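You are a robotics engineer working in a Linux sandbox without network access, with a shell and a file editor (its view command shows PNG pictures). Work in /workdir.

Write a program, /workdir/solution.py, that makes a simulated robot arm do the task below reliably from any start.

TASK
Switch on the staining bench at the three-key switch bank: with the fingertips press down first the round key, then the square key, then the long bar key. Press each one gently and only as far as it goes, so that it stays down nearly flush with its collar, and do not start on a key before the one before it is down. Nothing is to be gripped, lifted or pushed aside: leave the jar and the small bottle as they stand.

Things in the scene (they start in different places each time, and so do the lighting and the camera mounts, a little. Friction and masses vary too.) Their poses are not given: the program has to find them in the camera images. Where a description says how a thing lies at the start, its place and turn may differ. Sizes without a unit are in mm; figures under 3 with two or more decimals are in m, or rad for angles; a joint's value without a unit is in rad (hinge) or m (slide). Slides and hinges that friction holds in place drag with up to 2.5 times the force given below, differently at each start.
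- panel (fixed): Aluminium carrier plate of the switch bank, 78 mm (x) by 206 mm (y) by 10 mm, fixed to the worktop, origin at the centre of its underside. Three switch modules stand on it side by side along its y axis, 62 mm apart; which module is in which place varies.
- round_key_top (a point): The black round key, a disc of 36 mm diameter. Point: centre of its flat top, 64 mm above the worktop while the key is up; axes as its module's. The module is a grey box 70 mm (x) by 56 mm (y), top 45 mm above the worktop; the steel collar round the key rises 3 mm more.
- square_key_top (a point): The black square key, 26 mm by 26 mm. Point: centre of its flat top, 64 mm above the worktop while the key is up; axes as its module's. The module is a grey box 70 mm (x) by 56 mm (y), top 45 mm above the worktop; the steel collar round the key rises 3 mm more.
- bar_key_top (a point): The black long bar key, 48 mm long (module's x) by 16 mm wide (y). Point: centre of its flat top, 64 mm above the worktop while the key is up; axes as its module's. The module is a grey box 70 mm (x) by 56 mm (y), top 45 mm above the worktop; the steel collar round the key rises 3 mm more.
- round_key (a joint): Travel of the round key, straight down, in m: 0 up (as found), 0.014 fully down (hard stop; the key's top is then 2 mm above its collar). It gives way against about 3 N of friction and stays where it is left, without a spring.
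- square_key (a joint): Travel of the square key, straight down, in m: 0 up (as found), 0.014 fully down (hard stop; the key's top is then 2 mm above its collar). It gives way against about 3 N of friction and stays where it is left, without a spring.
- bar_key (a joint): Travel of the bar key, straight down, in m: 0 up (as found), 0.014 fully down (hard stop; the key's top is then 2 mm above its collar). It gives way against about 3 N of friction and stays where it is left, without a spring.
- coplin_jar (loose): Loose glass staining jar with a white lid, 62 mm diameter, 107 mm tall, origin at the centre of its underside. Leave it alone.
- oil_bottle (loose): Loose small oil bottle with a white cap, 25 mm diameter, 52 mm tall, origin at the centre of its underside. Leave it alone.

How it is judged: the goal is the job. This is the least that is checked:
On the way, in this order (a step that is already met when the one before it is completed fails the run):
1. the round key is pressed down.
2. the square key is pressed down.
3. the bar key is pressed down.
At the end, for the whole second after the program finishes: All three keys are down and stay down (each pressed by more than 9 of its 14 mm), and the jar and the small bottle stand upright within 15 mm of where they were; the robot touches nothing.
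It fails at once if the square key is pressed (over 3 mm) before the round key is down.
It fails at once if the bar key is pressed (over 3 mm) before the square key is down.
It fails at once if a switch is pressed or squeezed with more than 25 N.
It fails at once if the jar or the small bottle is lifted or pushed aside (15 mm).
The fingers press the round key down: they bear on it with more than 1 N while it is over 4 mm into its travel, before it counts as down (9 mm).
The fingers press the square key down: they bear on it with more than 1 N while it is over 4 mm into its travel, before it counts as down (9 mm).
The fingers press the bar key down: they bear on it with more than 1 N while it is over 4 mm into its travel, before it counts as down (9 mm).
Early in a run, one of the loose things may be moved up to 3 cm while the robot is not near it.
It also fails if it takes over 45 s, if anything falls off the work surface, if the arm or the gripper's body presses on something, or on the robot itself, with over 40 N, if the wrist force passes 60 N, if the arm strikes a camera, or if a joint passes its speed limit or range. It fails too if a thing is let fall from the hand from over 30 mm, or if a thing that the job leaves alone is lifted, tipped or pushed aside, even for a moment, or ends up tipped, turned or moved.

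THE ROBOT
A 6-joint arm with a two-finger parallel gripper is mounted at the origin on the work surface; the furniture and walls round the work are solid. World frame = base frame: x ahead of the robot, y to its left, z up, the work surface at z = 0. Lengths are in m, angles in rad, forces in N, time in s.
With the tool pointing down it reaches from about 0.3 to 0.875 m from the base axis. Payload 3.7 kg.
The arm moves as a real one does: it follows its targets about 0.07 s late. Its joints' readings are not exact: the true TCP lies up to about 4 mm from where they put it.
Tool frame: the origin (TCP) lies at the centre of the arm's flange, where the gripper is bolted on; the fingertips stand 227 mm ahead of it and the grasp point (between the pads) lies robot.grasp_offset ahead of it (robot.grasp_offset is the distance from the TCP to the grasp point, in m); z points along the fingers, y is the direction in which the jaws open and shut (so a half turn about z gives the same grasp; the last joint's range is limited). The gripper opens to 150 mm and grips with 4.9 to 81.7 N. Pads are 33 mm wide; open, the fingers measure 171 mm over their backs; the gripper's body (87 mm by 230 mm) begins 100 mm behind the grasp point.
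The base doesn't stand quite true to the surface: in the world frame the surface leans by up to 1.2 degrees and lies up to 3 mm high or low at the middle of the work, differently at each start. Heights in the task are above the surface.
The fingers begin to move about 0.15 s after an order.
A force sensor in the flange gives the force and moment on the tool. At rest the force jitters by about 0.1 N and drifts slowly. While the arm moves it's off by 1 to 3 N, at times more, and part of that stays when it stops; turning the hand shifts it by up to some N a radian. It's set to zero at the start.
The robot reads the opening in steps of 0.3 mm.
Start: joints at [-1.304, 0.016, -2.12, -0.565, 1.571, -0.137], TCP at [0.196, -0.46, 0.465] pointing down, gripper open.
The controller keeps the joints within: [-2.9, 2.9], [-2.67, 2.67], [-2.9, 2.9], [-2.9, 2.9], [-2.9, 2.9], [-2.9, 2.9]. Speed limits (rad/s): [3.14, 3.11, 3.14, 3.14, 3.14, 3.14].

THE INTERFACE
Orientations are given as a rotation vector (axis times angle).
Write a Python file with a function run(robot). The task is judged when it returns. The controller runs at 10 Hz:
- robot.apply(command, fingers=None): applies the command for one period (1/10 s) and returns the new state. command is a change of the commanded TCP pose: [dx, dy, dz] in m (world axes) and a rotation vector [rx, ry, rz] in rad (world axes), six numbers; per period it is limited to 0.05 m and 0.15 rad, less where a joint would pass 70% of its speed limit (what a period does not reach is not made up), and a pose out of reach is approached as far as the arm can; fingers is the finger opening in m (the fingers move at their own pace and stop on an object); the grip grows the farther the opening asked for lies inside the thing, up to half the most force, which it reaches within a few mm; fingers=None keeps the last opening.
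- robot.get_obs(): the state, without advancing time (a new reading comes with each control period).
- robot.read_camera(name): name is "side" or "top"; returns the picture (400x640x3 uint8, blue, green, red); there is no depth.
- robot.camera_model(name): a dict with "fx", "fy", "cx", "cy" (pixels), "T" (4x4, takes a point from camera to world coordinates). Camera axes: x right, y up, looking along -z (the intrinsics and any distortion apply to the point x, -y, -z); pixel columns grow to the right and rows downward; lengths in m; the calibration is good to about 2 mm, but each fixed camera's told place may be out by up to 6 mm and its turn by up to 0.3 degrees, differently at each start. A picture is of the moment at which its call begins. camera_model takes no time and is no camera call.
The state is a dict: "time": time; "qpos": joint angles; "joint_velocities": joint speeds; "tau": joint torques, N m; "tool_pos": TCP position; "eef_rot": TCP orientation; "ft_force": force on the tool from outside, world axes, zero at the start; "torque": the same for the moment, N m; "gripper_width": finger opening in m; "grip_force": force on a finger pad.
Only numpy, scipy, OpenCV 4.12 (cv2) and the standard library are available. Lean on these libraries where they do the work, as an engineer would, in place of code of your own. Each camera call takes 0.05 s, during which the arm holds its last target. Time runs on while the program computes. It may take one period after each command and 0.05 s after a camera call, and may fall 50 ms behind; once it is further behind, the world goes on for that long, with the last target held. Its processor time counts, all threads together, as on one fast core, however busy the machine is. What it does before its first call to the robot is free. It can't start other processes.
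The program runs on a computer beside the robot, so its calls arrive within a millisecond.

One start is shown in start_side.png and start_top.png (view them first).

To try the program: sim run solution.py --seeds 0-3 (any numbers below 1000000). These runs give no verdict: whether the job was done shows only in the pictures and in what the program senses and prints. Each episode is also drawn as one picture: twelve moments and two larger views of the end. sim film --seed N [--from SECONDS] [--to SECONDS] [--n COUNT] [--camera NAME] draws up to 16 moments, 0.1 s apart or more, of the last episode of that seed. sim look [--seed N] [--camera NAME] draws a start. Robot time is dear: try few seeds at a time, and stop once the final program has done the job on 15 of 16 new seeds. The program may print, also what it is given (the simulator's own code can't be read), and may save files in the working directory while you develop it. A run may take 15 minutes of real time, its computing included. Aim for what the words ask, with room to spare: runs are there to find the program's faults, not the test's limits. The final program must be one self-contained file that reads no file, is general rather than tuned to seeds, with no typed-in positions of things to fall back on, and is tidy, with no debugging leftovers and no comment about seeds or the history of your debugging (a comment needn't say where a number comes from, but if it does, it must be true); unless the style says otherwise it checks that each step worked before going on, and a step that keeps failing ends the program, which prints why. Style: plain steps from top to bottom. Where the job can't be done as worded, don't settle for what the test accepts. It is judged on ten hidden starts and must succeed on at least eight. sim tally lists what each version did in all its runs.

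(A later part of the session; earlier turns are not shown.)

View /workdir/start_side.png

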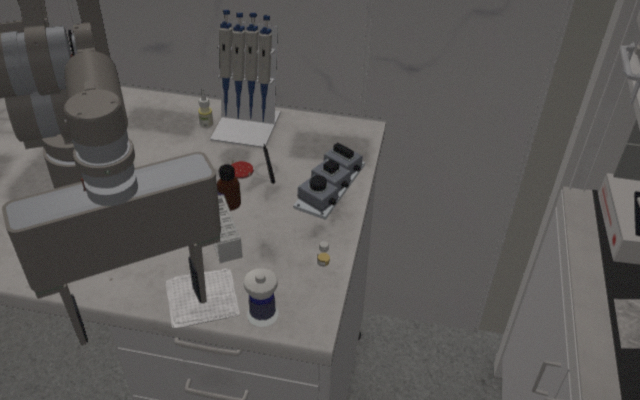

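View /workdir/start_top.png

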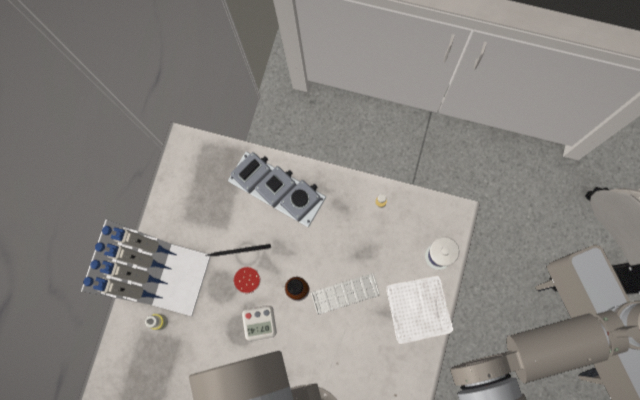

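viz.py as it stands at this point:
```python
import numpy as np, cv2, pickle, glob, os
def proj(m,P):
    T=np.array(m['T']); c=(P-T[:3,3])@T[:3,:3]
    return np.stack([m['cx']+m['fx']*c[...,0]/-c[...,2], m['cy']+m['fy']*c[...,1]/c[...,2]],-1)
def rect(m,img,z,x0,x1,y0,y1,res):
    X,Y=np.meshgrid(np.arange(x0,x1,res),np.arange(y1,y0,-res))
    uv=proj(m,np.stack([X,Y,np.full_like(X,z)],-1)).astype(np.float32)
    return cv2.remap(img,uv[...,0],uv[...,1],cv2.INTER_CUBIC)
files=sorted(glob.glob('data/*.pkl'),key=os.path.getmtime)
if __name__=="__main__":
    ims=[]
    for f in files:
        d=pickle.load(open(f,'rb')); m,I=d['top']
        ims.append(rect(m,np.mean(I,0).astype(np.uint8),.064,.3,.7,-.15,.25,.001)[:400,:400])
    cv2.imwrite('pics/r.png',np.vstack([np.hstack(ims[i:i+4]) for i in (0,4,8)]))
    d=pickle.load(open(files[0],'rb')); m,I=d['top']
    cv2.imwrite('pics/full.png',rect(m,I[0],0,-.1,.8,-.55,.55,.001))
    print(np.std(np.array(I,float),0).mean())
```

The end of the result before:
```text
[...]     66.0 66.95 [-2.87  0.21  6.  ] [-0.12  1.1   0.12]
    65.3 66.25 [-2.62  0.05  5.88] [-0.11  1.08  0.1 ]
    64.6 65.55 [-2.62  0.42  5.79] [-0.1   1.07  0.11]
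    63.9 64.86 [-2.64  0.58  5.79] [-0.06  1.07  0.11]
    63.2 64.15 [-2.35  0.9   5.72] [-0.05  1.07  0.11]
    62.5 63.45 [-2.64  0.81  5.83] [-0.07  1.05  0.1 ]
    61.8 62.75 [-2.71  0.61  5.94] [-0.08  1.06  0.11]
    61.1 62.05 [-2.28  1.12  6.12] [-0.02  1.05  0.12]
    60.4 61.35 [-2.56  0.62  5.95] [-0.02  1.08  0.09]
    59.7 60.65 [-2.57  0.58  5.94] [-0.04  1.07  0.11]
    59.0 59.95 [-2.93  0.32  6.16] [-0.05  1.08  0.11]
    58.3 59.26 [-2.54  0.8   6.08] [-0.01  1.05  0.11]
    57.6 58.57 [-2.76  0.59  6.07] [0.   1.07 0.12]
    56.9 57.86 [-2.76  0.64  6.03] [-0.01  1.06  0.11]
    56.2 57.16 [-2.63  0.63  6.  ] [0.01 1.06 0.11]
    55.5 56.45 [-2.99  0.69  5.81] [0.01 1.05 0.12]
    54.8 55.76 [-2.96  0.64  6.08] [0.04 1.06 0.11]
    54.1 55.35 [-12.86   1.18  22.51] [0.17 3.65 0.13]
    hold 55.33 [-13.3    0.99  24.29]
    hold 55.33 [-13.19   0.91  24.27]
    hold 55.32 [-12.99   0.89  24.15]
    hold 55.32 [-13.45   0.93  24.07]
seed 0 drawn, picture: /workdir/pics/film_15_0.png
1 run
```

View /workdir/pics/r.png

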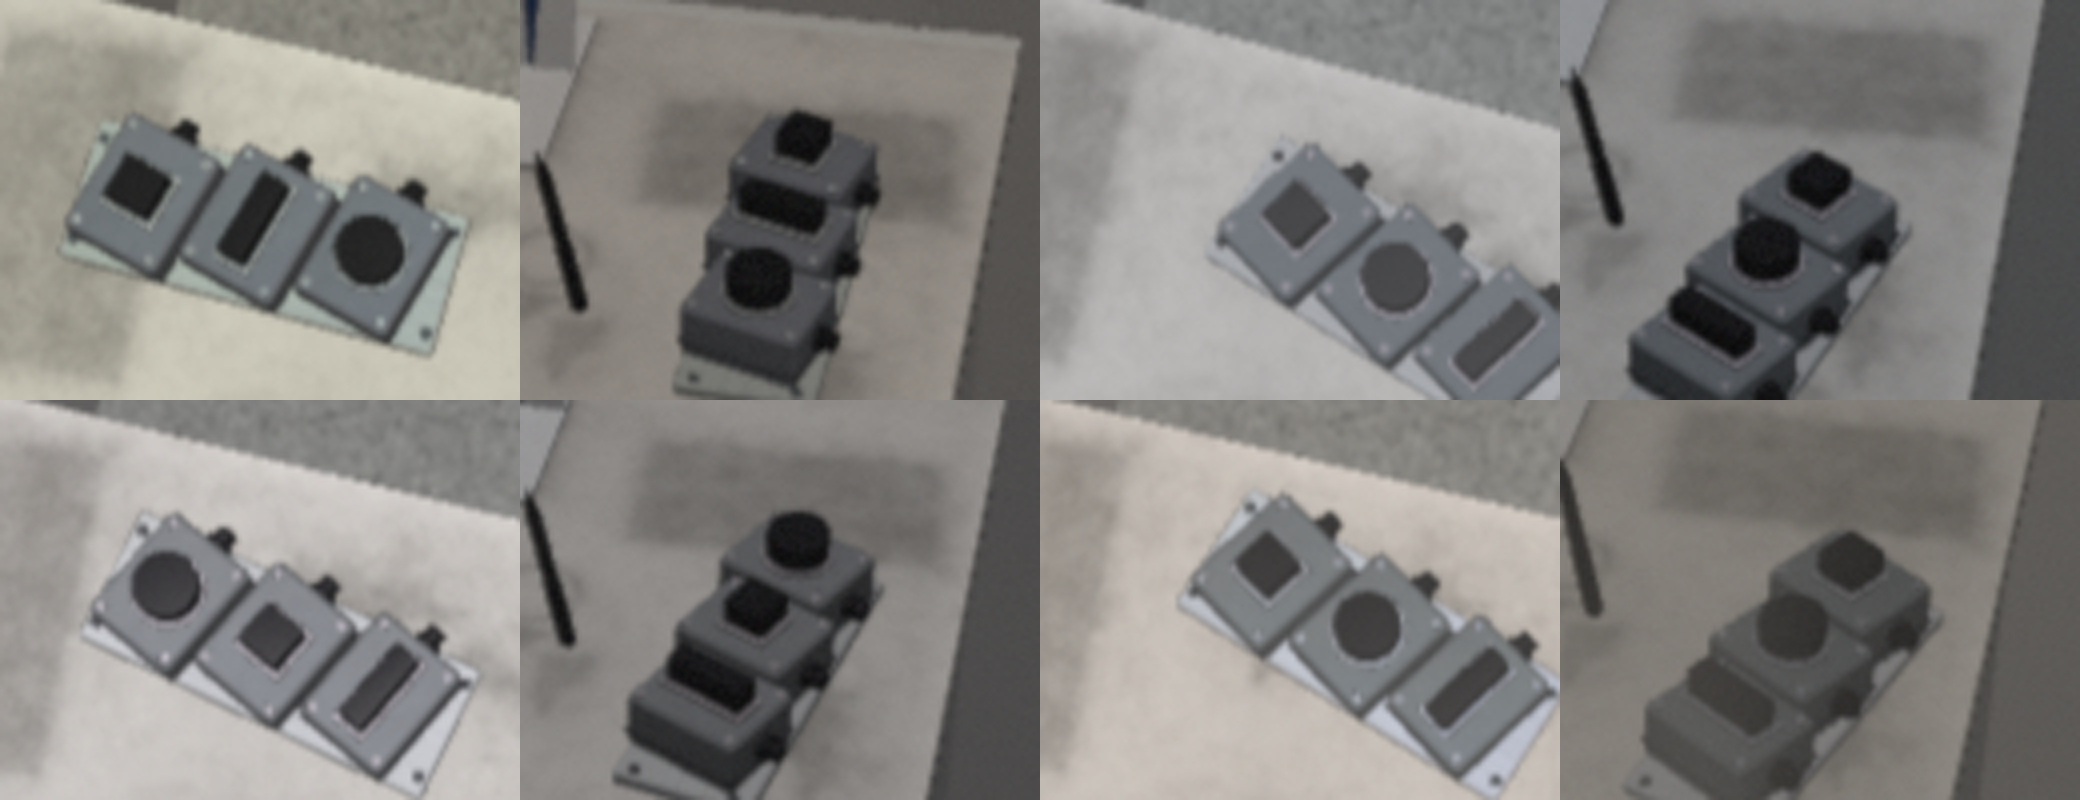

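```bash
cd /workdir; cat > z2.py <<'E'
from viz import *
out=pickle.load(open('p2.pkl','rb'))
rows=[]
for n in('side','top'):
  row=[]
  for o,d in out[1:]:
    m,I=d[n]; tip=o['tool_pos']-[0,0,.227]; uv=proj(m,tip); u,v=uv.astype(int)
    c=cv2.resize(I[v-50:v+50,u-45:u+45],None,fx=5,fy=5,interpolation=cv2.INTER_CUBIC)
    c=np.clip(c*1.5,0,255).astype(np.uint8) if n=='side' else c
    cv2.circle(c,tuple(((uv-[u-45,v-50]+.5)*5).astype(int)),3,(0,0,255),-1)
    row.append(c)
  rows.append(np.hstack(row))
cv2.imwrite('pics/r.png',np.vstack(rows))
E
python3 z2.py
```

View /workdir/pics/r.png

View /workdir/pics/film_15_0.png

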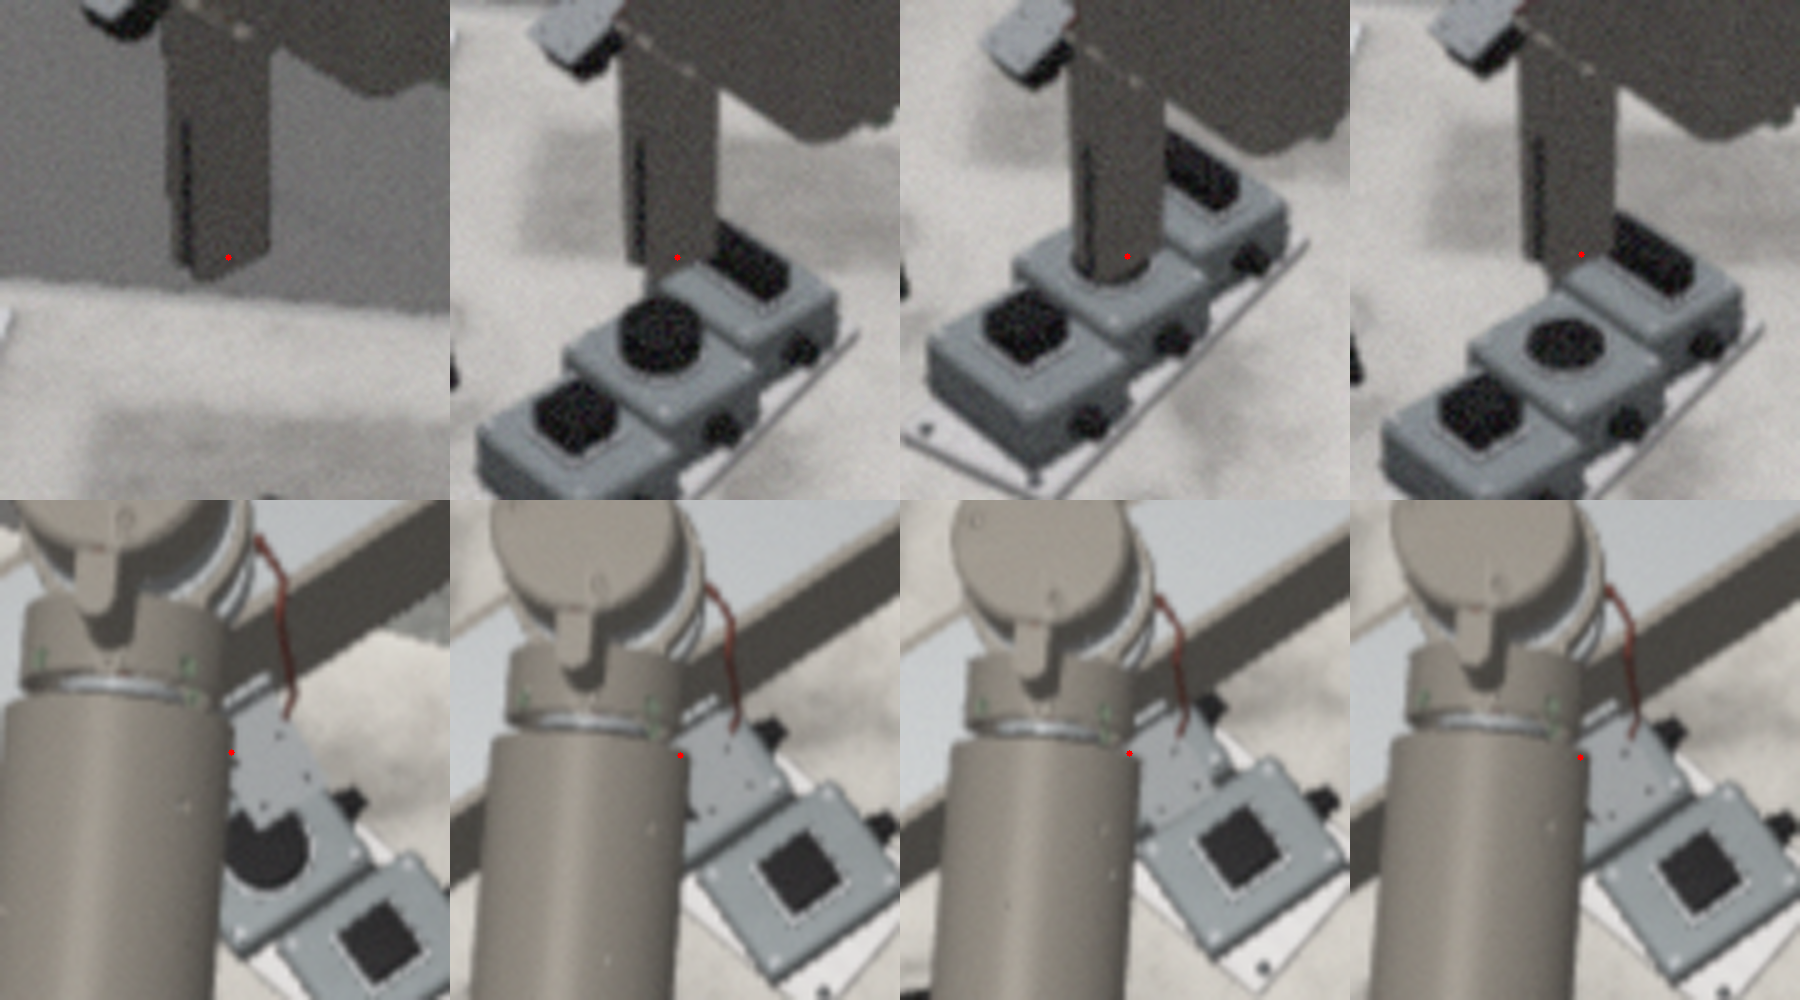

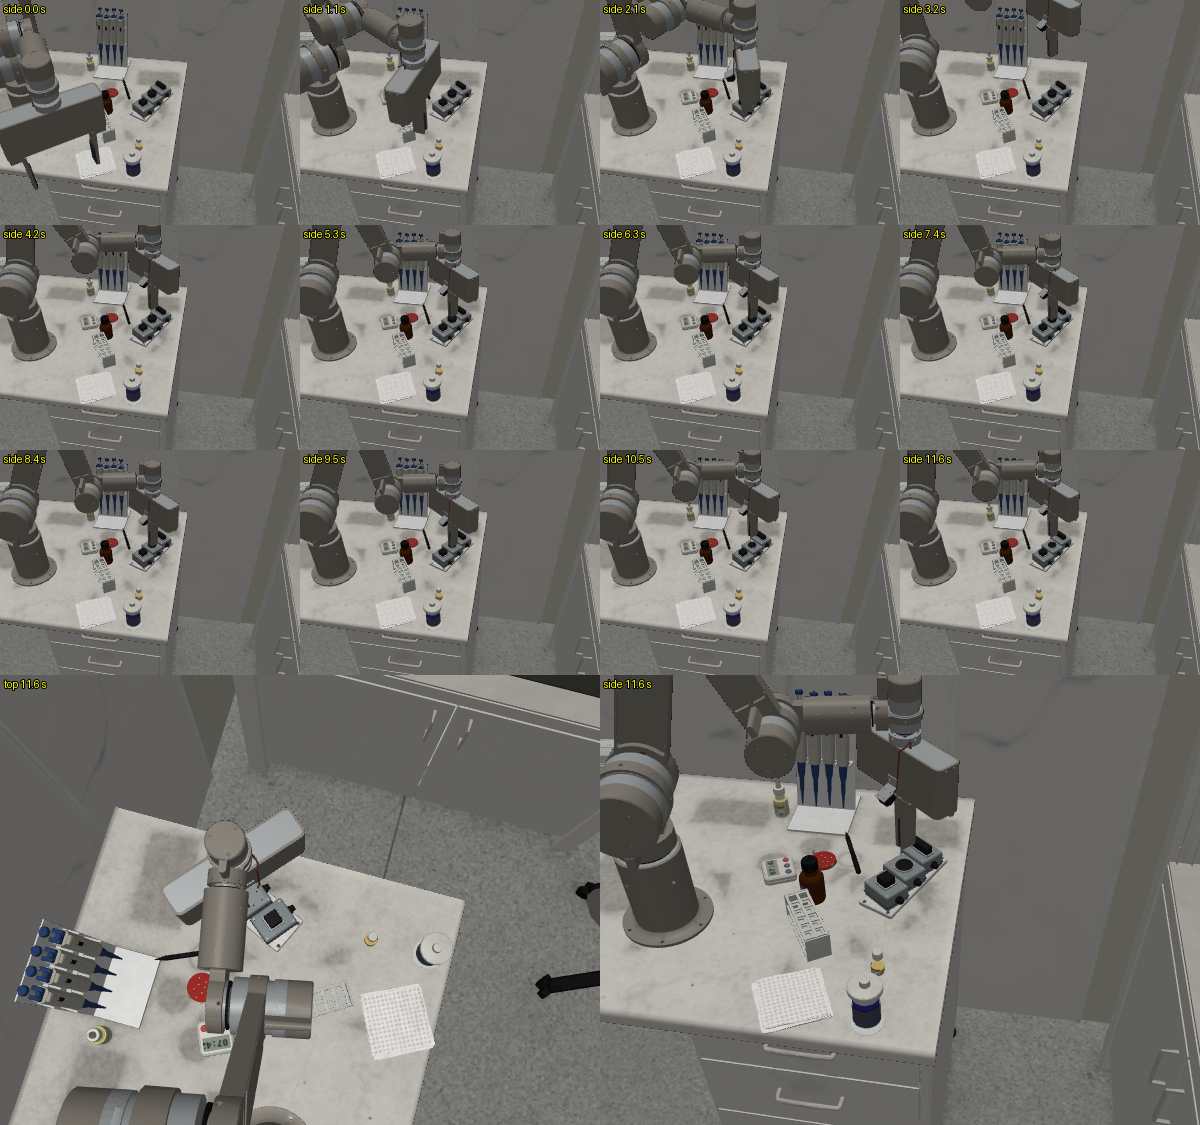

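```bash
cd /workdir; cat > solution.py <<'E'
"""Press the round, the square and the bar key of the switch bank, in that order.

The keys are found by their outlines in the camera pictures and pressed with the
shut fingertips. The force sensor tells where a key's top and its hard stop are.
"""
import itertools

import cv2
import numpy as np
from scipy.spatial.transform import Rotation

# The switch bank (m). The outlines are listed in the order of pressing.
CORNERS = np.array([[1, 1], [-1, 1], [-1, -1], [1, -1]]) / 2
OUTLINES = {
    "round": 0.018 * np.array([[np.cos(a), np.sin(a)] for a in np.radians(range(0, 360, 10))]),
    "square": CORNERS * [0.026, 0.026],
    "bar": CORNERS * [0.048, 0.016],
}
TURNS = {"round": [0], "square": range(0, 90, 6), "bar": range(0, 180, 6)}  # degrees
KEY_TOP = 0.064
COLLAR_TOP = 0.048
KEY_MIDDLE = (KEY_TOP + COLLAR_TOP) / 2
KEY_TRAVEL = 0.014
KEY_PITCH = 0.062

# Looking (m).
REACH = 0.875
CELL = 0.0015         # pixel size of a plan view
SURROUND = 0.008      # rim of grey module that is matched together with a key
ROW_TOLERANCE = 0.005
MIN_MATCH = 0.6       # normalised correlation
CAMERA_ERROR = 0.005  # typical error of a line of sight at the bench
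HEIGHT_ERROR = 0.003  # typical error of the worktop's height
MAX_DISAGREEMENT = 0.024

# Moving and pressing (m and rad per control period, N).
FINGER_LENGTH = 0.227
HOVER = KEY_TOP + 0.035
MOVE_STEP = 0.025
TURN_STEP = 0.08
FEEL_STEP = 0.0005
CREEP_STEP = 0.0001
CREEP_LENGTH = 0.0018  # last part of a key's travel, taken at CREEP_STEP
FIRST_MARGIN = 0.014   # doubt about the height of the first key
NEXT_MARGIN = 0.005    # doubt about a key's height once its neighbour has been felt
TRAVEL_TOLERANCE = 0.002
TOUCH_FORCE = 1.6
STOP_FORCE = 2.5       # rise above the key's friction that marks the hard stop
MAX_FORCE = 12.0
BUMP_FORCE = 20.0
TRIES = 3


class StepFailed(Exception):
    """A step did not work; the message says why."""


def project(camera, points):
    """Pixel coordinates of world points."""
    pose = np.asarray(camera["T"])
    x, y, z = np.moveaxis((points - pose[:3, 3]) @ pose[:3, :3], -1, 0)
    return np.stack([camera["cx"] - camera["fx"] * x / z, camera["cy"] + camera["fy"] * y / z], -1)


class PlanView:
    """A camera's grey picture, redrawn on the level plane through the middle of the keys."""

    def __init__(self, robot, name, low, high):
        camera = robot.camera_model(name)
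        frames = [cv2.cvtColor(robot.read_camera(name), cv2.COLOR_BGR2GRAY) for _ in range(3)]
        x, y = np.meshgrid(np.arange(low[0], high[0], CELL), np.arange(low[1], high[1], CELL))
        self.points = np.dstack([x, y, np.full_like(x, KEY_MIDDLE)])
        self.eye = np.asarray(camera["T"])[:3, 3]
        pixels = project(camera, self.points).astype(np.float32)
        self.image = cv2.remap(np.mean(frames, 0, np.float32), pixels, None, cv2.INTER_LINEAR)

    def match(self, outlines, slant=np.zeros(2)):
        """Correlation, at every pixel, with dark keys of these outlines in a lighter rim.

        slant is how far a key's top appears shifted from its middle.
        """
        half = int((np.abs(np.vstack(outlines)).max() + np.abs(slant).max() + SURROUND) / CELL) + 1
        keys = np.zeros((2 * half + 1, 2 * half + 1), np.uint8)
        for outline in outlines:
            corners = np.vstack([outline + slant, outline - slant]) / CELL + half
            hull = cv2.convexHull(np.round(corners * 16).astype(np.int32))
            cv2.fillConvexPoly(keys, hull, 255, shift=4)
        rim = 2 * round(SURROUND / CELL) + 1
        mask = cv2.dilate(keys, cv2.getStructuringElement(cv2.MORPH_ELLIPSE, (rim, rim)))
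        template = cv2.GaussianBlur(np.float32(255 - keys), (0, 0), 1)
        padded = cv2.copyMakeBorder(self.image, half, half, half, half, cv2.BORDER_REPLICATE)
        score = cv2.matchTemplate(padded, template, cv2.TM_CCOEFF_NORMED, mask=mask)
        return np.where(np.abs(score) <= 1, score, 0)


def turned(outline, angle):
    return outline @ Rotation.from_euler("z", angle).as_matrix()[:2, :2].T


def candidates(view, name, count=12):
    """The best places for one key, as (match, point, turn)."""
    turns = np.radians(TURNS[name])
    scores = np.array([view.match([turned(OUTLINES[name], turn)]) for turn in turns])
    best = scores.max(0)
    peaks = np.argwhere((best == cv2.dilate(best, np.ones((21, 21)))) & (best > MIN_MATCH))
    found = [(best[r, c], view.points[r, c], turns[scores[:, r, c].argmax()]) for r, c in peaks]
    return sorted(found, key=lambda place: -place[0])[:count]


def is_row(points):
    """Whether three points stand in a line, one pitch apart."""
    gaps = sorted(np.linalg.norm(a - b) for a, b in itertools.combinations(points, 2))
    off_line = min(np.linalg.norm(point - np.mean(points, 0)) for point in points)
    return max(off_line, *np.abs(gaps - KEY_PITCH * np.array([1, 1, 2]))) < ROW_TOLERANCE
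E
cat > t.py <<'E'
from viz import *
import solution as S, itertools, time
class Fake:
    def __init__(s,d): s.d=d; s.i=0
    def camera_model(s,n): return s.d[n][0]
    def read_camera(s,n): s.i+=1; return s.d[n][1][s.i%4]
if __name__=="__main__":
  cv2.setNumThreads(1)
  for f in files:
    r=Fake(pickle.load(open(f,'rb'))); t=time.process_time()
    v=S.PlanView(r,'top',(0.2,-.6),(S.REACH,.6))
    c=[S.candidates(v,n) for n in S.OUTLINES]
    rows=sorted([x for x in itertools.product(*c) if S.is_row([k[1] for k in x])],key=lambda x:-sum(k[0] for k in x))
    t=time.process_time()-t
    b=rows[0]; pts=np.array([k[1] for k in b]); mid=pts.mean(0)
    s=S.PlanView(r,'side',mid-.15,mid+.15)
    ray=mid-s.eye; slant=-ray[:2]/ray[2]*.008
    sc=s.match([S.turned(o,k[2])+(k[1]-mid)[:2] for o,k in zip(S.OUTLINES.values(),b)],slant)
    i=np.unravel_index(sc.argmax(),sc.shape)
    print("%.2f"%t,[[round(float(k[0]),2) for k in x] for x in rows[:2]],np.degrees([k[2] for k in b]).round(),[[x[0] is k[0] for x in cc].index(True) for cc,k in zip(c,b)],mid.round(3),'side %.2f'%sc.max(),((s.points[i]-mid)*1e3).round(1))
E
python3 t.py
```

```text
3.29 [[0.96, 0.98, 0.96], [0.78, 0.86, 0.96]] [  0.  36. 126.] [0, 0, 0] [0.468 0.043 0.056] side 0.90 [-7.5  4.5  0. ]
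3.13 [[0.96, 0.97, 0.98], [0.82, 0.86, 0.98]] [  0.  60. 150.] [0, 0, 0] [0.482 0.105 0.056] side 0.86 [  6.  -13.5   0. ]
3.00 [[0.97, 0.98, 0.96], [0.8, 0.8, 0.96]] [  0.  48. 138.] [0, 0, 0] [0.472 0.04  0.056] side 0.86 [ 4.5 -3.   0. ]
3.03 [[0.96, 0.96, 0.97], [0.83, 0.86, 0.97]] [  0.  36. 132.] [0, 0, 0] [0.478 0.044 0.056] side 0.83 [-3.  6.  0.]
3.01 [[0.94, 0.96, 0.94], [0.75, 0.8, 0.94]] [  0.  36. 126.] [0, 0, 0] [0.461 0.007 0.056] side 0.86 [-1.5  4.5  0. ]
3.03 [[0.97, 0.97, 0.97], [0.84, 0.85, 0.97]] [  0.  48. 132.] [0, 0, 0] [0.501 0.076 0.056] side 0.90 [ 3. -6.  0.]
3.03 [[0.96, 0.96, 0.96], [0.79, 0.79, 0.96]] [  0.  36. 126.] [0, 0, 0] [0.476 0.058 0.056] side 0.85 [-3.  9.  0.]
2.98 [[0.96, 0.97, 0.97], [0.82, 0.82, 0.97]] [  0.  48. 132.] [0, 0, 0] [ 0.451 -0.007  0.056] side 0.85 [ 6.  10.5  0. ]
3.04 [[0.94, 0.96, 0.95], [0.8, 0.82, 0.95]] [  0.  48. 144.] [0, 0, 0] [0.478 0.059 0.056] side 0.83 [ 1.5 -1.5  0. ]
3.01 [[0.97, 0.97, 0.96], [0.81, 0.83, 0.96]] [  0.  54. 144.] [0, 0, 0] [ 0.504 -0.002  0.056] side 0.84 [-12.  -3.   0.]
2.99 [[0.96, 0.97, 0.96], [0.81, 0.86, 0.96]] [  0.  48. 132.] [0, 0, 0] [0.476 0.01  0.056] side 0.80 [-3.  10.5  0. ]
3.03 [[0.96, 0.98, 0.97], [0.78, 0.86, 0.97]] [  0.  36. 126.] [0, 0, 0] [0.476 0.024 0.056] side 0.82 [9. 3. 0.]
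```

```bash
cd /workdir; python3 - <<'E'
s=open('solution.py').read()
s=s.replace('range(0, 90, 6), "bar": range(0, 180, 6)','range(0, 90, 10), "bar": range(0, 180, 10)')
s=s.replace('CELL = 0.0015         #','CELL = 0.002          #')
s=s.replace('MIN_MATCH = 0.6       # normalised correlation\n','MIN_MATCH = 0.6       # normalised correlation\nMIN_CONTRAST = 8      # grey levels\n')
s=s.replace('''        return np.where(np.abs(score) <= 1, score, 0)
''','''        contrast = cv2.morphologyEx(self.image, cv2.MORPH_GRADIENT, np.ones_like(keys))
        return np.where((contrast > MIN_CONTRAST) & (np.abs(score) <= 1), score, 0)
''')
s=s.replace('MAX_DISAGREEMENT = 0.024','MAX_DISAGREEMENT = 0.035')
s=s.replace('BUMP_FORCE = 20.0','BUMP_FORCE = 25.0')
s=s.replace('MOVE_STEP = 0.025\nTURN_STEP = 0.08','MOVE_STEP = 0.03\nTURN_STEP = 0.09\nARRIVED = 0.002')
s+='''

def triangulate(sights):
    """The point that best fits the (eye, point) lines of sight and the keys' known height."""
    rows, values = [[0, 0, 1 / HEIGHT_ERROR]], [KEY_MIDDLE / HEIGHT_ERROR]
    for eye, point in sights:
        across = null_space([point - eye]).T / CAMERA_ERROR
        rows.extend(across)
        values.extend(across @ point)
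    return np.linalg.lstsq(rows, values, rcond=None)[0]


def find_keys(robot):
    """Each key's (x, y) by name, and the heading of the bar key's long side."""
    # The top camera tells the keys apart.
    top = PlanView(robot, "top", (0, -REACH), (REACH, REACH))
    choices = itertools.product(*(candidates(top, name) for name in OUTLINES))
    rows = [keys for keys in choices if is_row([point for _, point, _ in keys])]
    if not rows:
        raise StepFailed("the top camera shows no row of three keys")
    _, points, turns = zip(*max(rows, key=lambda keys: sum(match for match, _, _ in keys)))
    centre = np.mean(points, 0)
    offsets = (points - centre)[:, :2]

    # The side camera has to show the same row; two views halve one camera's errors.
    side = PlanView(robot, "side", centre - 3 * KEY_PITCH, centre + 3 * KEY_PITCH)
    sight = centre - side.eye
    slant = -sight[:2] / sight[2] * (KEY_TOP - KEY_MIDDLE)
    row = [turned(shape, turn) + at for shape, turn, at in zip(OUTLINES.values(), turns, offsets)]
    score = side.match(row, slant)
    score[np.linalg.norm(side.points - centre, axis=2) > MAX_DISAGREEMENT] = 0
    if score.max() < MIN_MATCH:
        raise StepFailed("the side camera does not confirm the row of keys")
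    seen = side.points.reshape(-1, 3)[score.argmax()]
    centre = triangulate([(top.eye, centre), (side.eye, seen)])
    return dict(zip(OUTLINES, centre[:2] + offsets)), turns[-1]


def tip_position(state):
    return state["tool_pos"] + Rotation.from_rotvec(state["eef_rot"]).apply([0, 0, FINGER_LENGTH])


def hold(robot, periods):
    """Stand still; returns the states."""
    return [robot.apply(np.zeros(6)) for _ in range(periods)]


def move(robot, tip, yaw):
    """Bring the shut fingertips to a point in a straight line, pointing down."""
    attitude = Rotation.from_euler("xz", [np.pi, yaw])
    for _ in range(TRIES):
        start = robot.get_obs()
        shift = np.add(tip, [0, 0, FINGER_LENGTH]) - start["tool_pos"]
        turn = (attitude * Rotation.from_rotvec(start["eef_rot"]).inv()).as_rotvec()
        periods = max(np.linalg.norm(shift) / MOVE_STEP, np.linalg.norm(turn) / TURN_STEP)
        eased = (1 - np.cos(np.linspace(0, np.pi, int(periods * np.pi / 2) + 4))) / 2
        for share in np.diff(eased):
            state = robot.apply(share * np.r_[shift, turn], fingers=0.0)
            if np.linalg.norm(state["ft_force"] - start["ft_force"]) > BUMP_FORCE:
                raise StepFailed("the hand ran into something")
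        if np.linalg.norm(tip_position(hold(robot, 3)[-1]) - tip) < ARRIVED:
            return
    raise StepFailed(f"the fingertips do not get to {np.round(tip, 3)}")


def step_down(robot, step):
    """Go down for one period; returns the fingertips' height and the upward force."""
    state = robot.apply([0, 0, -step, 0, 0, 0])
    return tip_position(state)[2], state["ft_force"][2]


def stroke(robot, lowest_top, top=None):
    """Feel for the key below the fingertips, push it to its stop and let go.

    top is the height of the key's top when up, if an earlier stroke has felt it.
    Returns that height and the stop's, each None if it was not felt.
    """
    # Come down until the force stays above that of the free hand, whose zero drifts.
    free = [state["ft_force"][2] for state in hold(robot, 2)]
    touches = []
    while len(touches) < 2:
        height, force = step_down(robot, FEEL_STEP)
        zero = np.median(free[-7:])
        if force - zero > MAX_FORCE:
            robot.apply([0, 0, RELEASE, 0, 0, 0])
            return top, height
        if force - zero > TOUCH_FORCE:
            touches.append(height)
        else:
            touches = []
            free.append(force)
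        if height < lowest_top:
            return top, None
    if top is None:
        top = touches[0] + FEEL_STEP / 2

    # Push against the key's friction, and creep over the last part until the force rises.
    drag, stop = [force], None
    while stop is None and top - height < KEY_TRAVEL + TRAVEL_TOLERANCE:
        near_stop = top - height > KEY_TRAVEL - CREEP_LENGTH - FEEL_STEP
        height, force = step_down(robot, CREEP_STEP if near_stop else FEEL_STEP)
        if force - np.median(drag) > STOP_FORCE or force - zero > MAX_FORCE:
            stop = height
        drag.append(force)
    robot.apply([0, 0, RELEASE, 0, 0, 0])
    return top, stop
'''
s=s.replace('from scipy.spatial','from scipy.linalg import null_space\nfrom scipy.spatial')
s=s.replace('FIRST_MARGIN','RELEASE = 0.003\nFIRST_MARGIN',1)
s+='''

def press(robot, name, place, yaw, expected_top, margin):
    """Press one key all the way down; returns the height at which its top stood."""
    top = None
    move(robot, [*place, HOVER], yaw)
    for _ in range(TRIES):
        move(robot, [*place, expected_top + margin], yaw)
        top, stop = stroke(robot, expected_top - margin - KEY_TRAVEL, top)
        if top is not None and stop is not None and top - stop > KEY_TRAVEL - TRAVEL_TOLERANCE:
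            move(robot, [*place, HOVER], yaw)
            print(f"{name} key down: it went {1000 * (top - stop):.1f} mm to its stop")
            return top
    move(robot, [*place, HOVER], yaw)
    raise StepFailed(f"the {name} key was not felt to go its full travel to the stop")


def switch_on(robot):
    # 1. Find the keys while the arm is out of the cameras' way.
    for tries_left in reversed(range(TRIES)):
        try:
            places, bar_heading = find_keys(robot)
            break
        except StepFailed:
            if not tries_left:
                raise

    # 2. Go over the first key at the starting height, above the loose things. The pads'
    # width lies across the bar key; of the two such turns, take the one facing outward.
    x, y = places["round"]
    outward = np.arctan2(y, x)
    yaw = outward + (bar_heading - outward) % np.pi - np.pi / 2
    move(robot, [x, y, tip_position(robot.get_obs())[2]], yaw)
    if robot.get_obs()["gripper_width"] > SHUT:
        raise StepFailed("the fingers did not shut")

    # 3. Press the keys in order; each tells the height of the next.
    top, margin = KEY_TOP, FIRST_MARGIN
    for name, place in places.items():
        top, margin = press(robot, name, place, yaw, top, margin), NEXT_MARGIN

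    # 4. Draw back from the bank.
    move(robot, [*places["bar"], 2 * HOVER], yaw)


def run(robot):
    try:
        switch_on(robot)
    except StepFailed as reason:
        print(f"Stopped: {reason}")
    else:
        print("All three keys are down.")
'''
s=s.replace('ARRIVED = 0.002','ARRIVED = 0.002\nSHUT = 0.003')
open('solution.py','w').write(s)
E
cat > t2.py <<'E'
from t import *
cv2.setNumThreads(1)
for f in files:
    r=Fake(pickle.load(open(f,'rb'))); t=time.process_time()
    p,h=S.find_keys(r); print("%.2f"%(time.process_time()-t),{k:v.round(3) for k,v in p.items()},np.degrees(h))
E
python3 t2.py
cat > mk.sh <<'E'
cat solution.py > dbg.py
cat >> dbg.py <<'F'

_run=run
def run(robot):
    import pickle
    log=[]; pics=[]
    class W:
        def __getattr__(s,n): return getattr(robot,n)
        def apply(s,c,fingers=None):
            o=robot.apply(c,fingers); log.append((np.array(c,float),o)); return o
    m=robot.camera_model('side'); a=robot.read_camera('side')
    _run(W())
    pickle.dump((log,m,a,robot.read_camera('side')),open('/workdir/logs/%d.pkl'%int(abs(m['T'][0][3])*1e6),'wb'))
F
E
mkdir -p logs; sh mk.sh; sim run dbg.py --seeds 1-3
```

```text
1.56 {'round': array([0.464, 0.045]), 'square': array([ 0.424, -0.003]), 'bar': array([0.504, 0.093])} 119.99999999999999
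1.48 {'round': array([0.467, 0.042]), 'square': array([0.503, 0.162]), 'bar': array([0.485, 0.102])} 150.0
1.45 {'round': array([0.502, 0.094]), 'square': array([0.474, 0.04 ]), 'bar': array([ 0.446, -0.016])} 140.0
1.46 {'round': array([0.477, 0.044]), 'square': array([0.513, 0.096]), 'bar': array([ 0.439, -0.004])} 130.0
1.45 {'round': array([0.459, 0.008]), 'square': array([ 0.421, -0.04 ]), 'bar': array([0.499, 0.056])} 130.0
1.45 {'round': array([0.467, 0.023]), 'square': array([0.537, 0.125]), 'bar': array([0.503, 0.075])} 130.0
1.45 {'round': array([0.515, 0.107]), 'square': array([0.475, 0.061]), 'bar': array([0.433, 0.013])} 119.99999999999999
1.45 {'round': array([ 0.454, -0.004]), 'square': array([0.486, 0.05 ]), 'bar': array([ 0.422, -0.056])} 130.0
1.47 {'round': array([0.479, 0.059]), 'square': array([0.505, 0.115]), 'bar': array([0.453, 0.003])} 140.0
1.46 {'round': array([ 0.474, -0.06 ]), 'square': array([ 0.498, -0.004]), 'bar': array([0.522, 0.054])} 140.0
1.45 {'round': array([0.475, 0.014]), 'square': array([0.509, 0.066]), 'bar': array([ 0.441, -0.038])} 130.0
1.46 {'round': array([0.519, 0.071]), 'square': array([ 0.441, -0.023]), 'bar': array([0.481, 0.025])} 130.0
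seed 1: ran (37.64 s, 1.34 s of it while the program computed)
  peaks (forces smoothed over 0.04 s; joint_speed as a share of its limit): {'wrist_N': 9.7, 'joint_speed': 0.29}
  printed:
    round key down: it went 14.3 mm to its stop
    square key down: it went 14.1 mm to its stop
    bar key down: it went 14.3 mm to its stop
    All three keys are down.
seed 2: ran (37.04 s, 1.44 s of it while the program computed)
  peaks (forces smoothed over 0.04 s; joint_speed as a share of its limit): {'wrist_N': 9.12, 'joint_speed': 0.29}
  printed:
    round key down: it went 14.3 mm to its stop
    square key down: it went 14.1 mm to its stop
    bar key down: it went 14.0 mm to its stop
    All three keys are down.
seed 3: ran (36.43 s, 1.33 s of it while the program computed)
  peaks (forces smoothed over 0.04 s; joint_speed as a share of its limit): {'wrist_N': 8.86, 'joint_speed': 0.28}
  printed:
    round key down: it went 14.2 mm to its stop
    square key down: it went 14.3 mm to its stop
    bar key down: it went 14.1 mm to its stop
    All three keys are down.
seed 1 drawn, picture: /workdir/pics/film_18_1.png
seed 2 drawn, picture: /workdir/pics/film_18_2.png
seed 3 drawn, picture: /workdir/pics/film_18_3.png
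3 run
```

```bash
cd /workdir; cat > an.py <<'E'
import pickle,glob,os,sys,numpy as np,cv2
from viz import proj
fs=sorted(glob.glob('logs/*.pkl'),key=os.path.getmtime)[-int(sys.argv[1]):]
W=1500; rows=[]; ends=[]
for f in fs:
    log,m,a,b=pickle.load(open(f,'rb'))
    im=np.full((220,W,3),255,np.uint8)
    for n in range(-4,14,2): cv2.line(im,(0,160-n*12),(W,160-n*12),(0,0,0) if n==0 else (220,220,220))
    P=np.array([[o['time']*37,160-o['ft_force'][2]*12] for c,o in log]).astype(np.int32)
    Z=np.array([[o['time']*37,220-(o['tool_pos'][2]-.227-.04)*3000] for c,o in log]).astype(np.int32)
    cv2.polylines(im,[Z],False,(255,150,0));cv2.polylines(im,[P],False,(0,0,255))
    rows.append(im)
    low=np.array([o['tool_pos']-[0,0,.227] for c,o in log if o['tool_pos'][2]<.29]); u,v=proj(m,(low.min(0)+low.max(0))/2).astype(int)
    g=255/np.percentile(a[v-45:v+45,u-45:u+45],98)
    ends.append(np.hstack([cv2.resize(np.clip(x[v-40:v+45,u-42:u+43]*g,0,255).astype(np.uint8),None,fx=3,fy=3,interpolation=cv2.INTER_CUBIC) for x in (a,b)]))
cv2.imwrite('pics/f.png',np.vstack(rows[:8]))
if len(rows)>8: cv2.imwrite('pics/f2.png',np.vstack(rows[8:]))
while len(ends)%3: ends.append(ends[0]*0)
cv2.imwrite('pics/e.png',np.vstack([np.hstack(ends[i:i+3]) for i in range(0,len(ends),3)]))
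E
python3 an.py 3
```

View /workdir/pics/f.png

View /workdir/pics/film_18_1.png

View /workdir/pics/e.png

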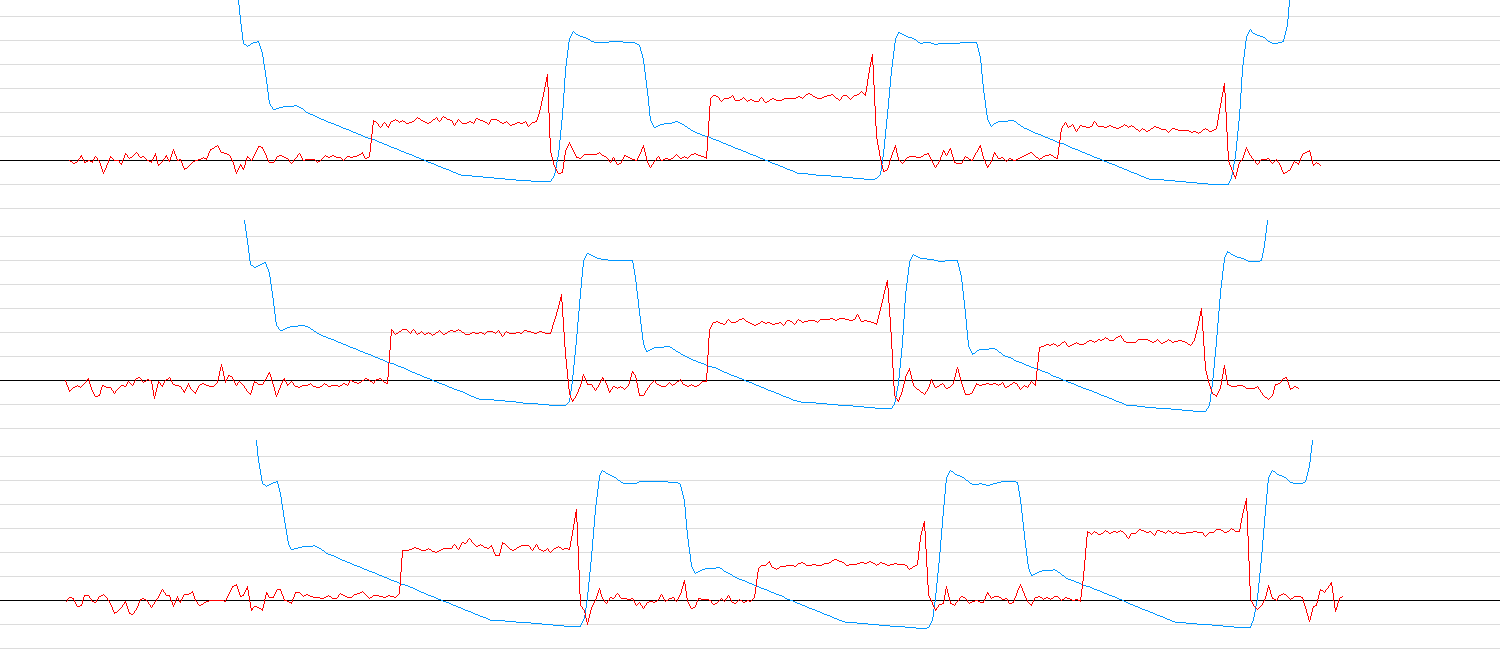

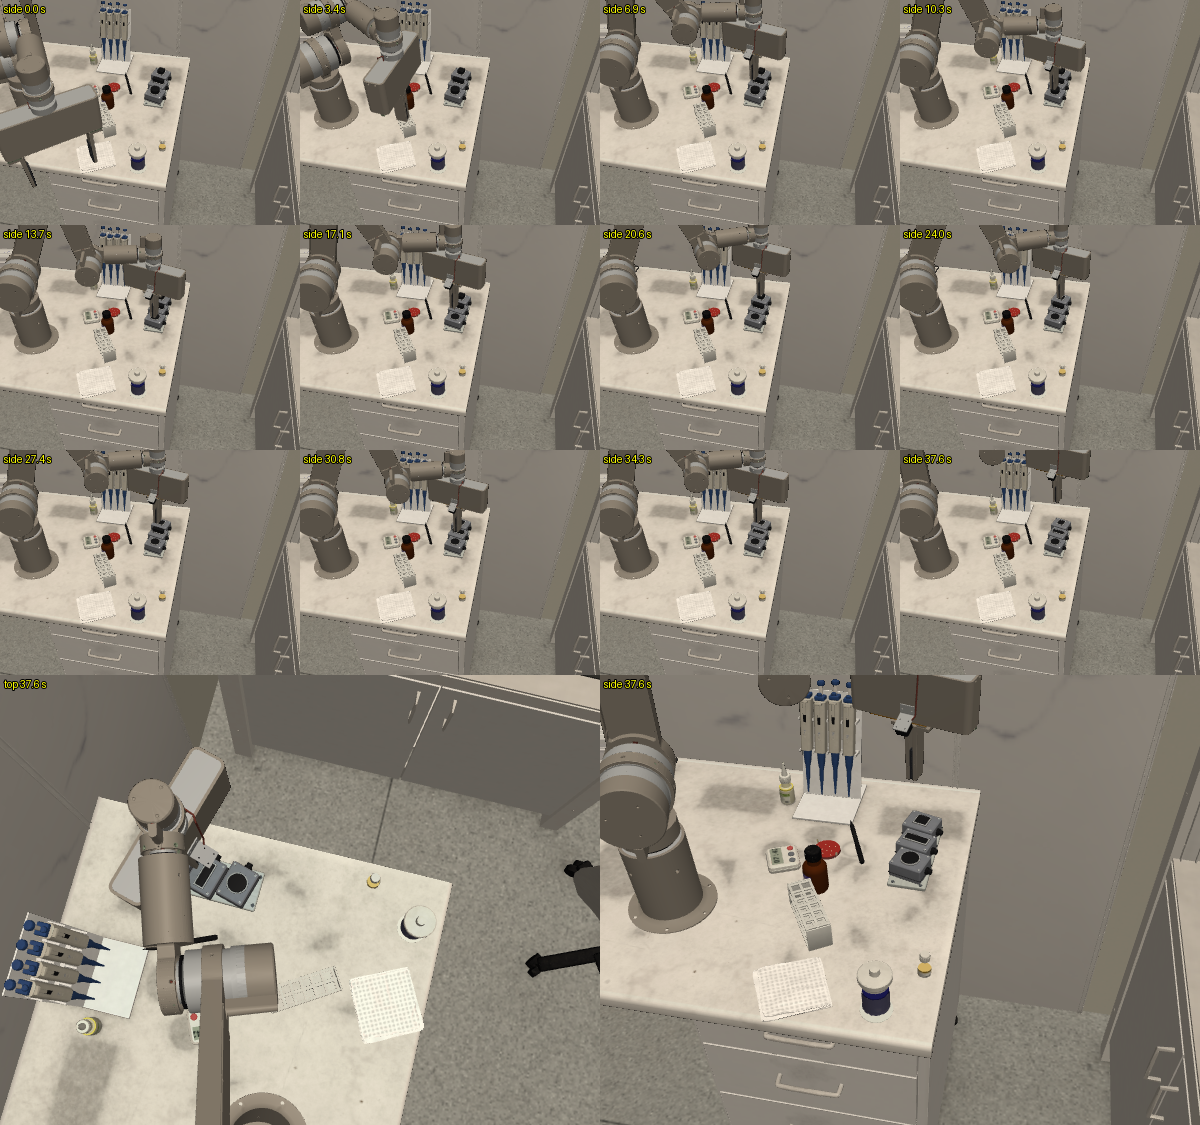

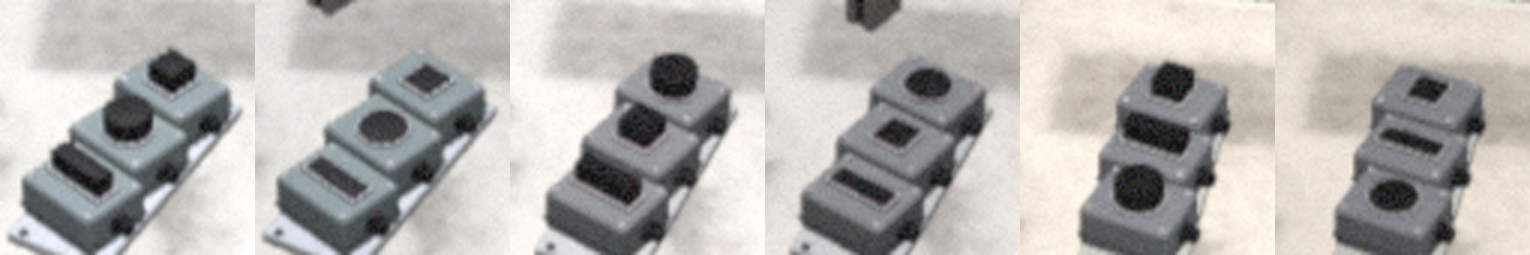

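```bash
cd /workdir; python3 - <<'E'
s=open('solution.py').read()
a=s.index('def stroke('); b=s.index('def switch_on(')
s=s[:a]+'''def feel_for_key(robot, step, lowest):
    """Come down until the force stays above that of the free hand, whose zero drifts.

    Returns the height of the touch and that zero, or None if there is nothing above lowest.
    """
    free = [state["ft_force"][2] for state in hold(robot, 2)]
    touches = []
    while True:
        height, force = step_down(robot, step)
        zero = np.median(free[-7:])
        if force - zero > TOUCH_FORCE:
            touches.append(height + step / 2)
            if len(touches) == 2 or force - zero > MAX_FORCE:
                return touches[0], zero
        elif height < lowest:
            return None
        else:
            touches = []
            free.append(force)


def push_to_stop(robot, top, zero):
    """Push the touched key until the force rises above its friction, then let go.

    Returns how far below top that happened, or None if the force never rose.
    """
    state = robot.get_obs()
    depth, force = top - tip_position(state)[2], state["ft_force"][2]
    drag = [force]
    while force - np.median(drag) < STOP_FORCE and force - zero < MAX_FORCE:
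        if depth > KEY_TRAVEL + TRAVEL_TOLERANCE:
            depth = None
            break
        near_stop = depth + FEEL_STEP > KEY_TRAVEL - CREEP_LENGTH
        drag.append(force)
        height, force = step_down(robot, CREEP_STEP if near_stop else FEEL_STEP)
        depth = top - height
    robot.apply([0, 0, RELEASE, 0, 0, 0])
    hold(robot, 1)
    return depth


def press(robot, name, place, yaw, expected_top, margin):
    """Press one key all the way down; returns the height at which its top stood."""
    move(robot, [*place, HOVER], yaw)
    move(robot, [*place, expected_top + margin], yaw)
    try:
        touch = feel_for_key(robot, FEEL_STEP, expected_top - margin)
        if touch is None:
            raise StepFailed(f"the {name} key was not felt where it was seen")
        top = touch[0]
        for _ in range(TRIES):
            travel = push_to_stop(robot, top, zero=touch[1])
            if travel is None:
                raise StepFailed(f"no stop was felt under the {name} key")
            if travel > KEY_TRAVEL - TRAVEL_TOLERANCE:
                print(f"The {name} key is down: it went {1000 * travel:.1f} mm to its stop.")
                return top
            touch = feel_for_key(robot, CREEP_STEP, top - travel - RELEASE)
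            if touch is None:
                break
        raise StepFailed(f"the {name} key goes down only {1000 * travel:.1f} mm")
    finally:
        move(robot, [*place, HOVER], yaw)


'''+s[b:]
s=s.replace('CREEP_LENGTH = 0.0018','CREEP_LENGTH = 0.0013').replace('RELEASE = 0.003','RELEASE = 0.0015').replace('NEXT_MARGIN = 0.005','NEXT_MARGIN = 0.007').replace('TOUCH_FORCE = 1.6','TOUCH_FORCE = 1.4')
s=s.replace('HOVER = KEY_TOP + 0.035','HOVER = KEY_TOP + 0.03').replace('MOVE_STEP = 0.03\nTURN_STEP = 0.09','MOVE_STEP = 0.04\nTURN_STEP = 0.11').replace('int(periods * np.pi / 2) + 4','int(periods * np.pi / 2) + 5')
s=s.replace("two views halve one camera's errors","two views even out the mounts' errors")
open('solution.py','w').write(s)
E
sh mk.sh; sim run dbg.py --seeds 7,9,10 || sim run dbg.py --seeds 7-9
# exercise the retry with a fake force spike mid-stroke
cat solution.py > inj.py; cat >> inj.py <<'E'

_sd=step_down; _n=[0]
def step_down(robot,step):
    h,f=_sd(robot,step)
    if f>2: _n[0]+=1
    if _n[0]==12: _n[0]+=1; print("spike"); f+=4
    return h,f
E
sim run inj.py --seeds 5; python3 an.py 3
```

View /workdir/pics/f.png

```text
seed 7: ran (33.31 s, 1.41 s of it while the program computed)
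  peaks (forces smoothed over 0.04 s; joint_speed as a share of its limit): {'wrist_N': 10.25, 'joint_speed': 0.32}
  printed:
    The round key is down: it went 14.2 mm to its stop.
    The square key is down: it went 14.2 mm to its stop.
    The bar key is down: it went 14.0 mm to its stop.
    All three keys are down.
seed 9: ran (35.0 s, 1.4 s of it while the program computed)
  peaks (forces smoothed over 0.04 s; joint_speed as a share of its limit): {'wrist_N': 10.44, 'joint_speed': 0.33}
  printed:
    The round key is down: it went 14.2 mm to its stop.
    The square key is down: it went 14.2 mm to its stop.
    The bar key is down: it went 14.3 mm to its stop.
    All three keys are down.
seed 10: ran (33.68 s, 1.38 s of it while the program computed)
  peaks (forces smoothed over 0.04 s; joint_speed as a share of its limit): {'wrist_N': 11.27, 'joint_speed': 0.33}
  printed:
    The round key is down: it went 14.3 mm to its stop.
    The square key is down: it went 14.3 mm to its stop.
    The bar key is down: it went 14.1 mm to its stop.
    All three keys are down.
seed 7 drawn, picture: /workdir/pics/film_21_7.png
seed 9 drawn, picture: /workdir/pics/film_21_9.png
seed 10 drawn, picture: /workdir/pics/film_21_10.png
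3 run
seed 5: ran (35.97 s, 1.37 s of it while the program computed)
  peaks (forces smoothed over 0.04 s; joint_speed as a share of its limit): {'wrist_N': 9.3, 'joint_speed': 0.34}
  printed:
    spike
    The round key is down: it went 14.2 mm to its stop.
    The square key is down: it went 14.2 mm to its stop.
    The bar key is down: it went 14.1 mm to its stop.
    All three keys are down.
seed 5 drawn, picture: /workdir/pics/film_22_5.png
1 run
```

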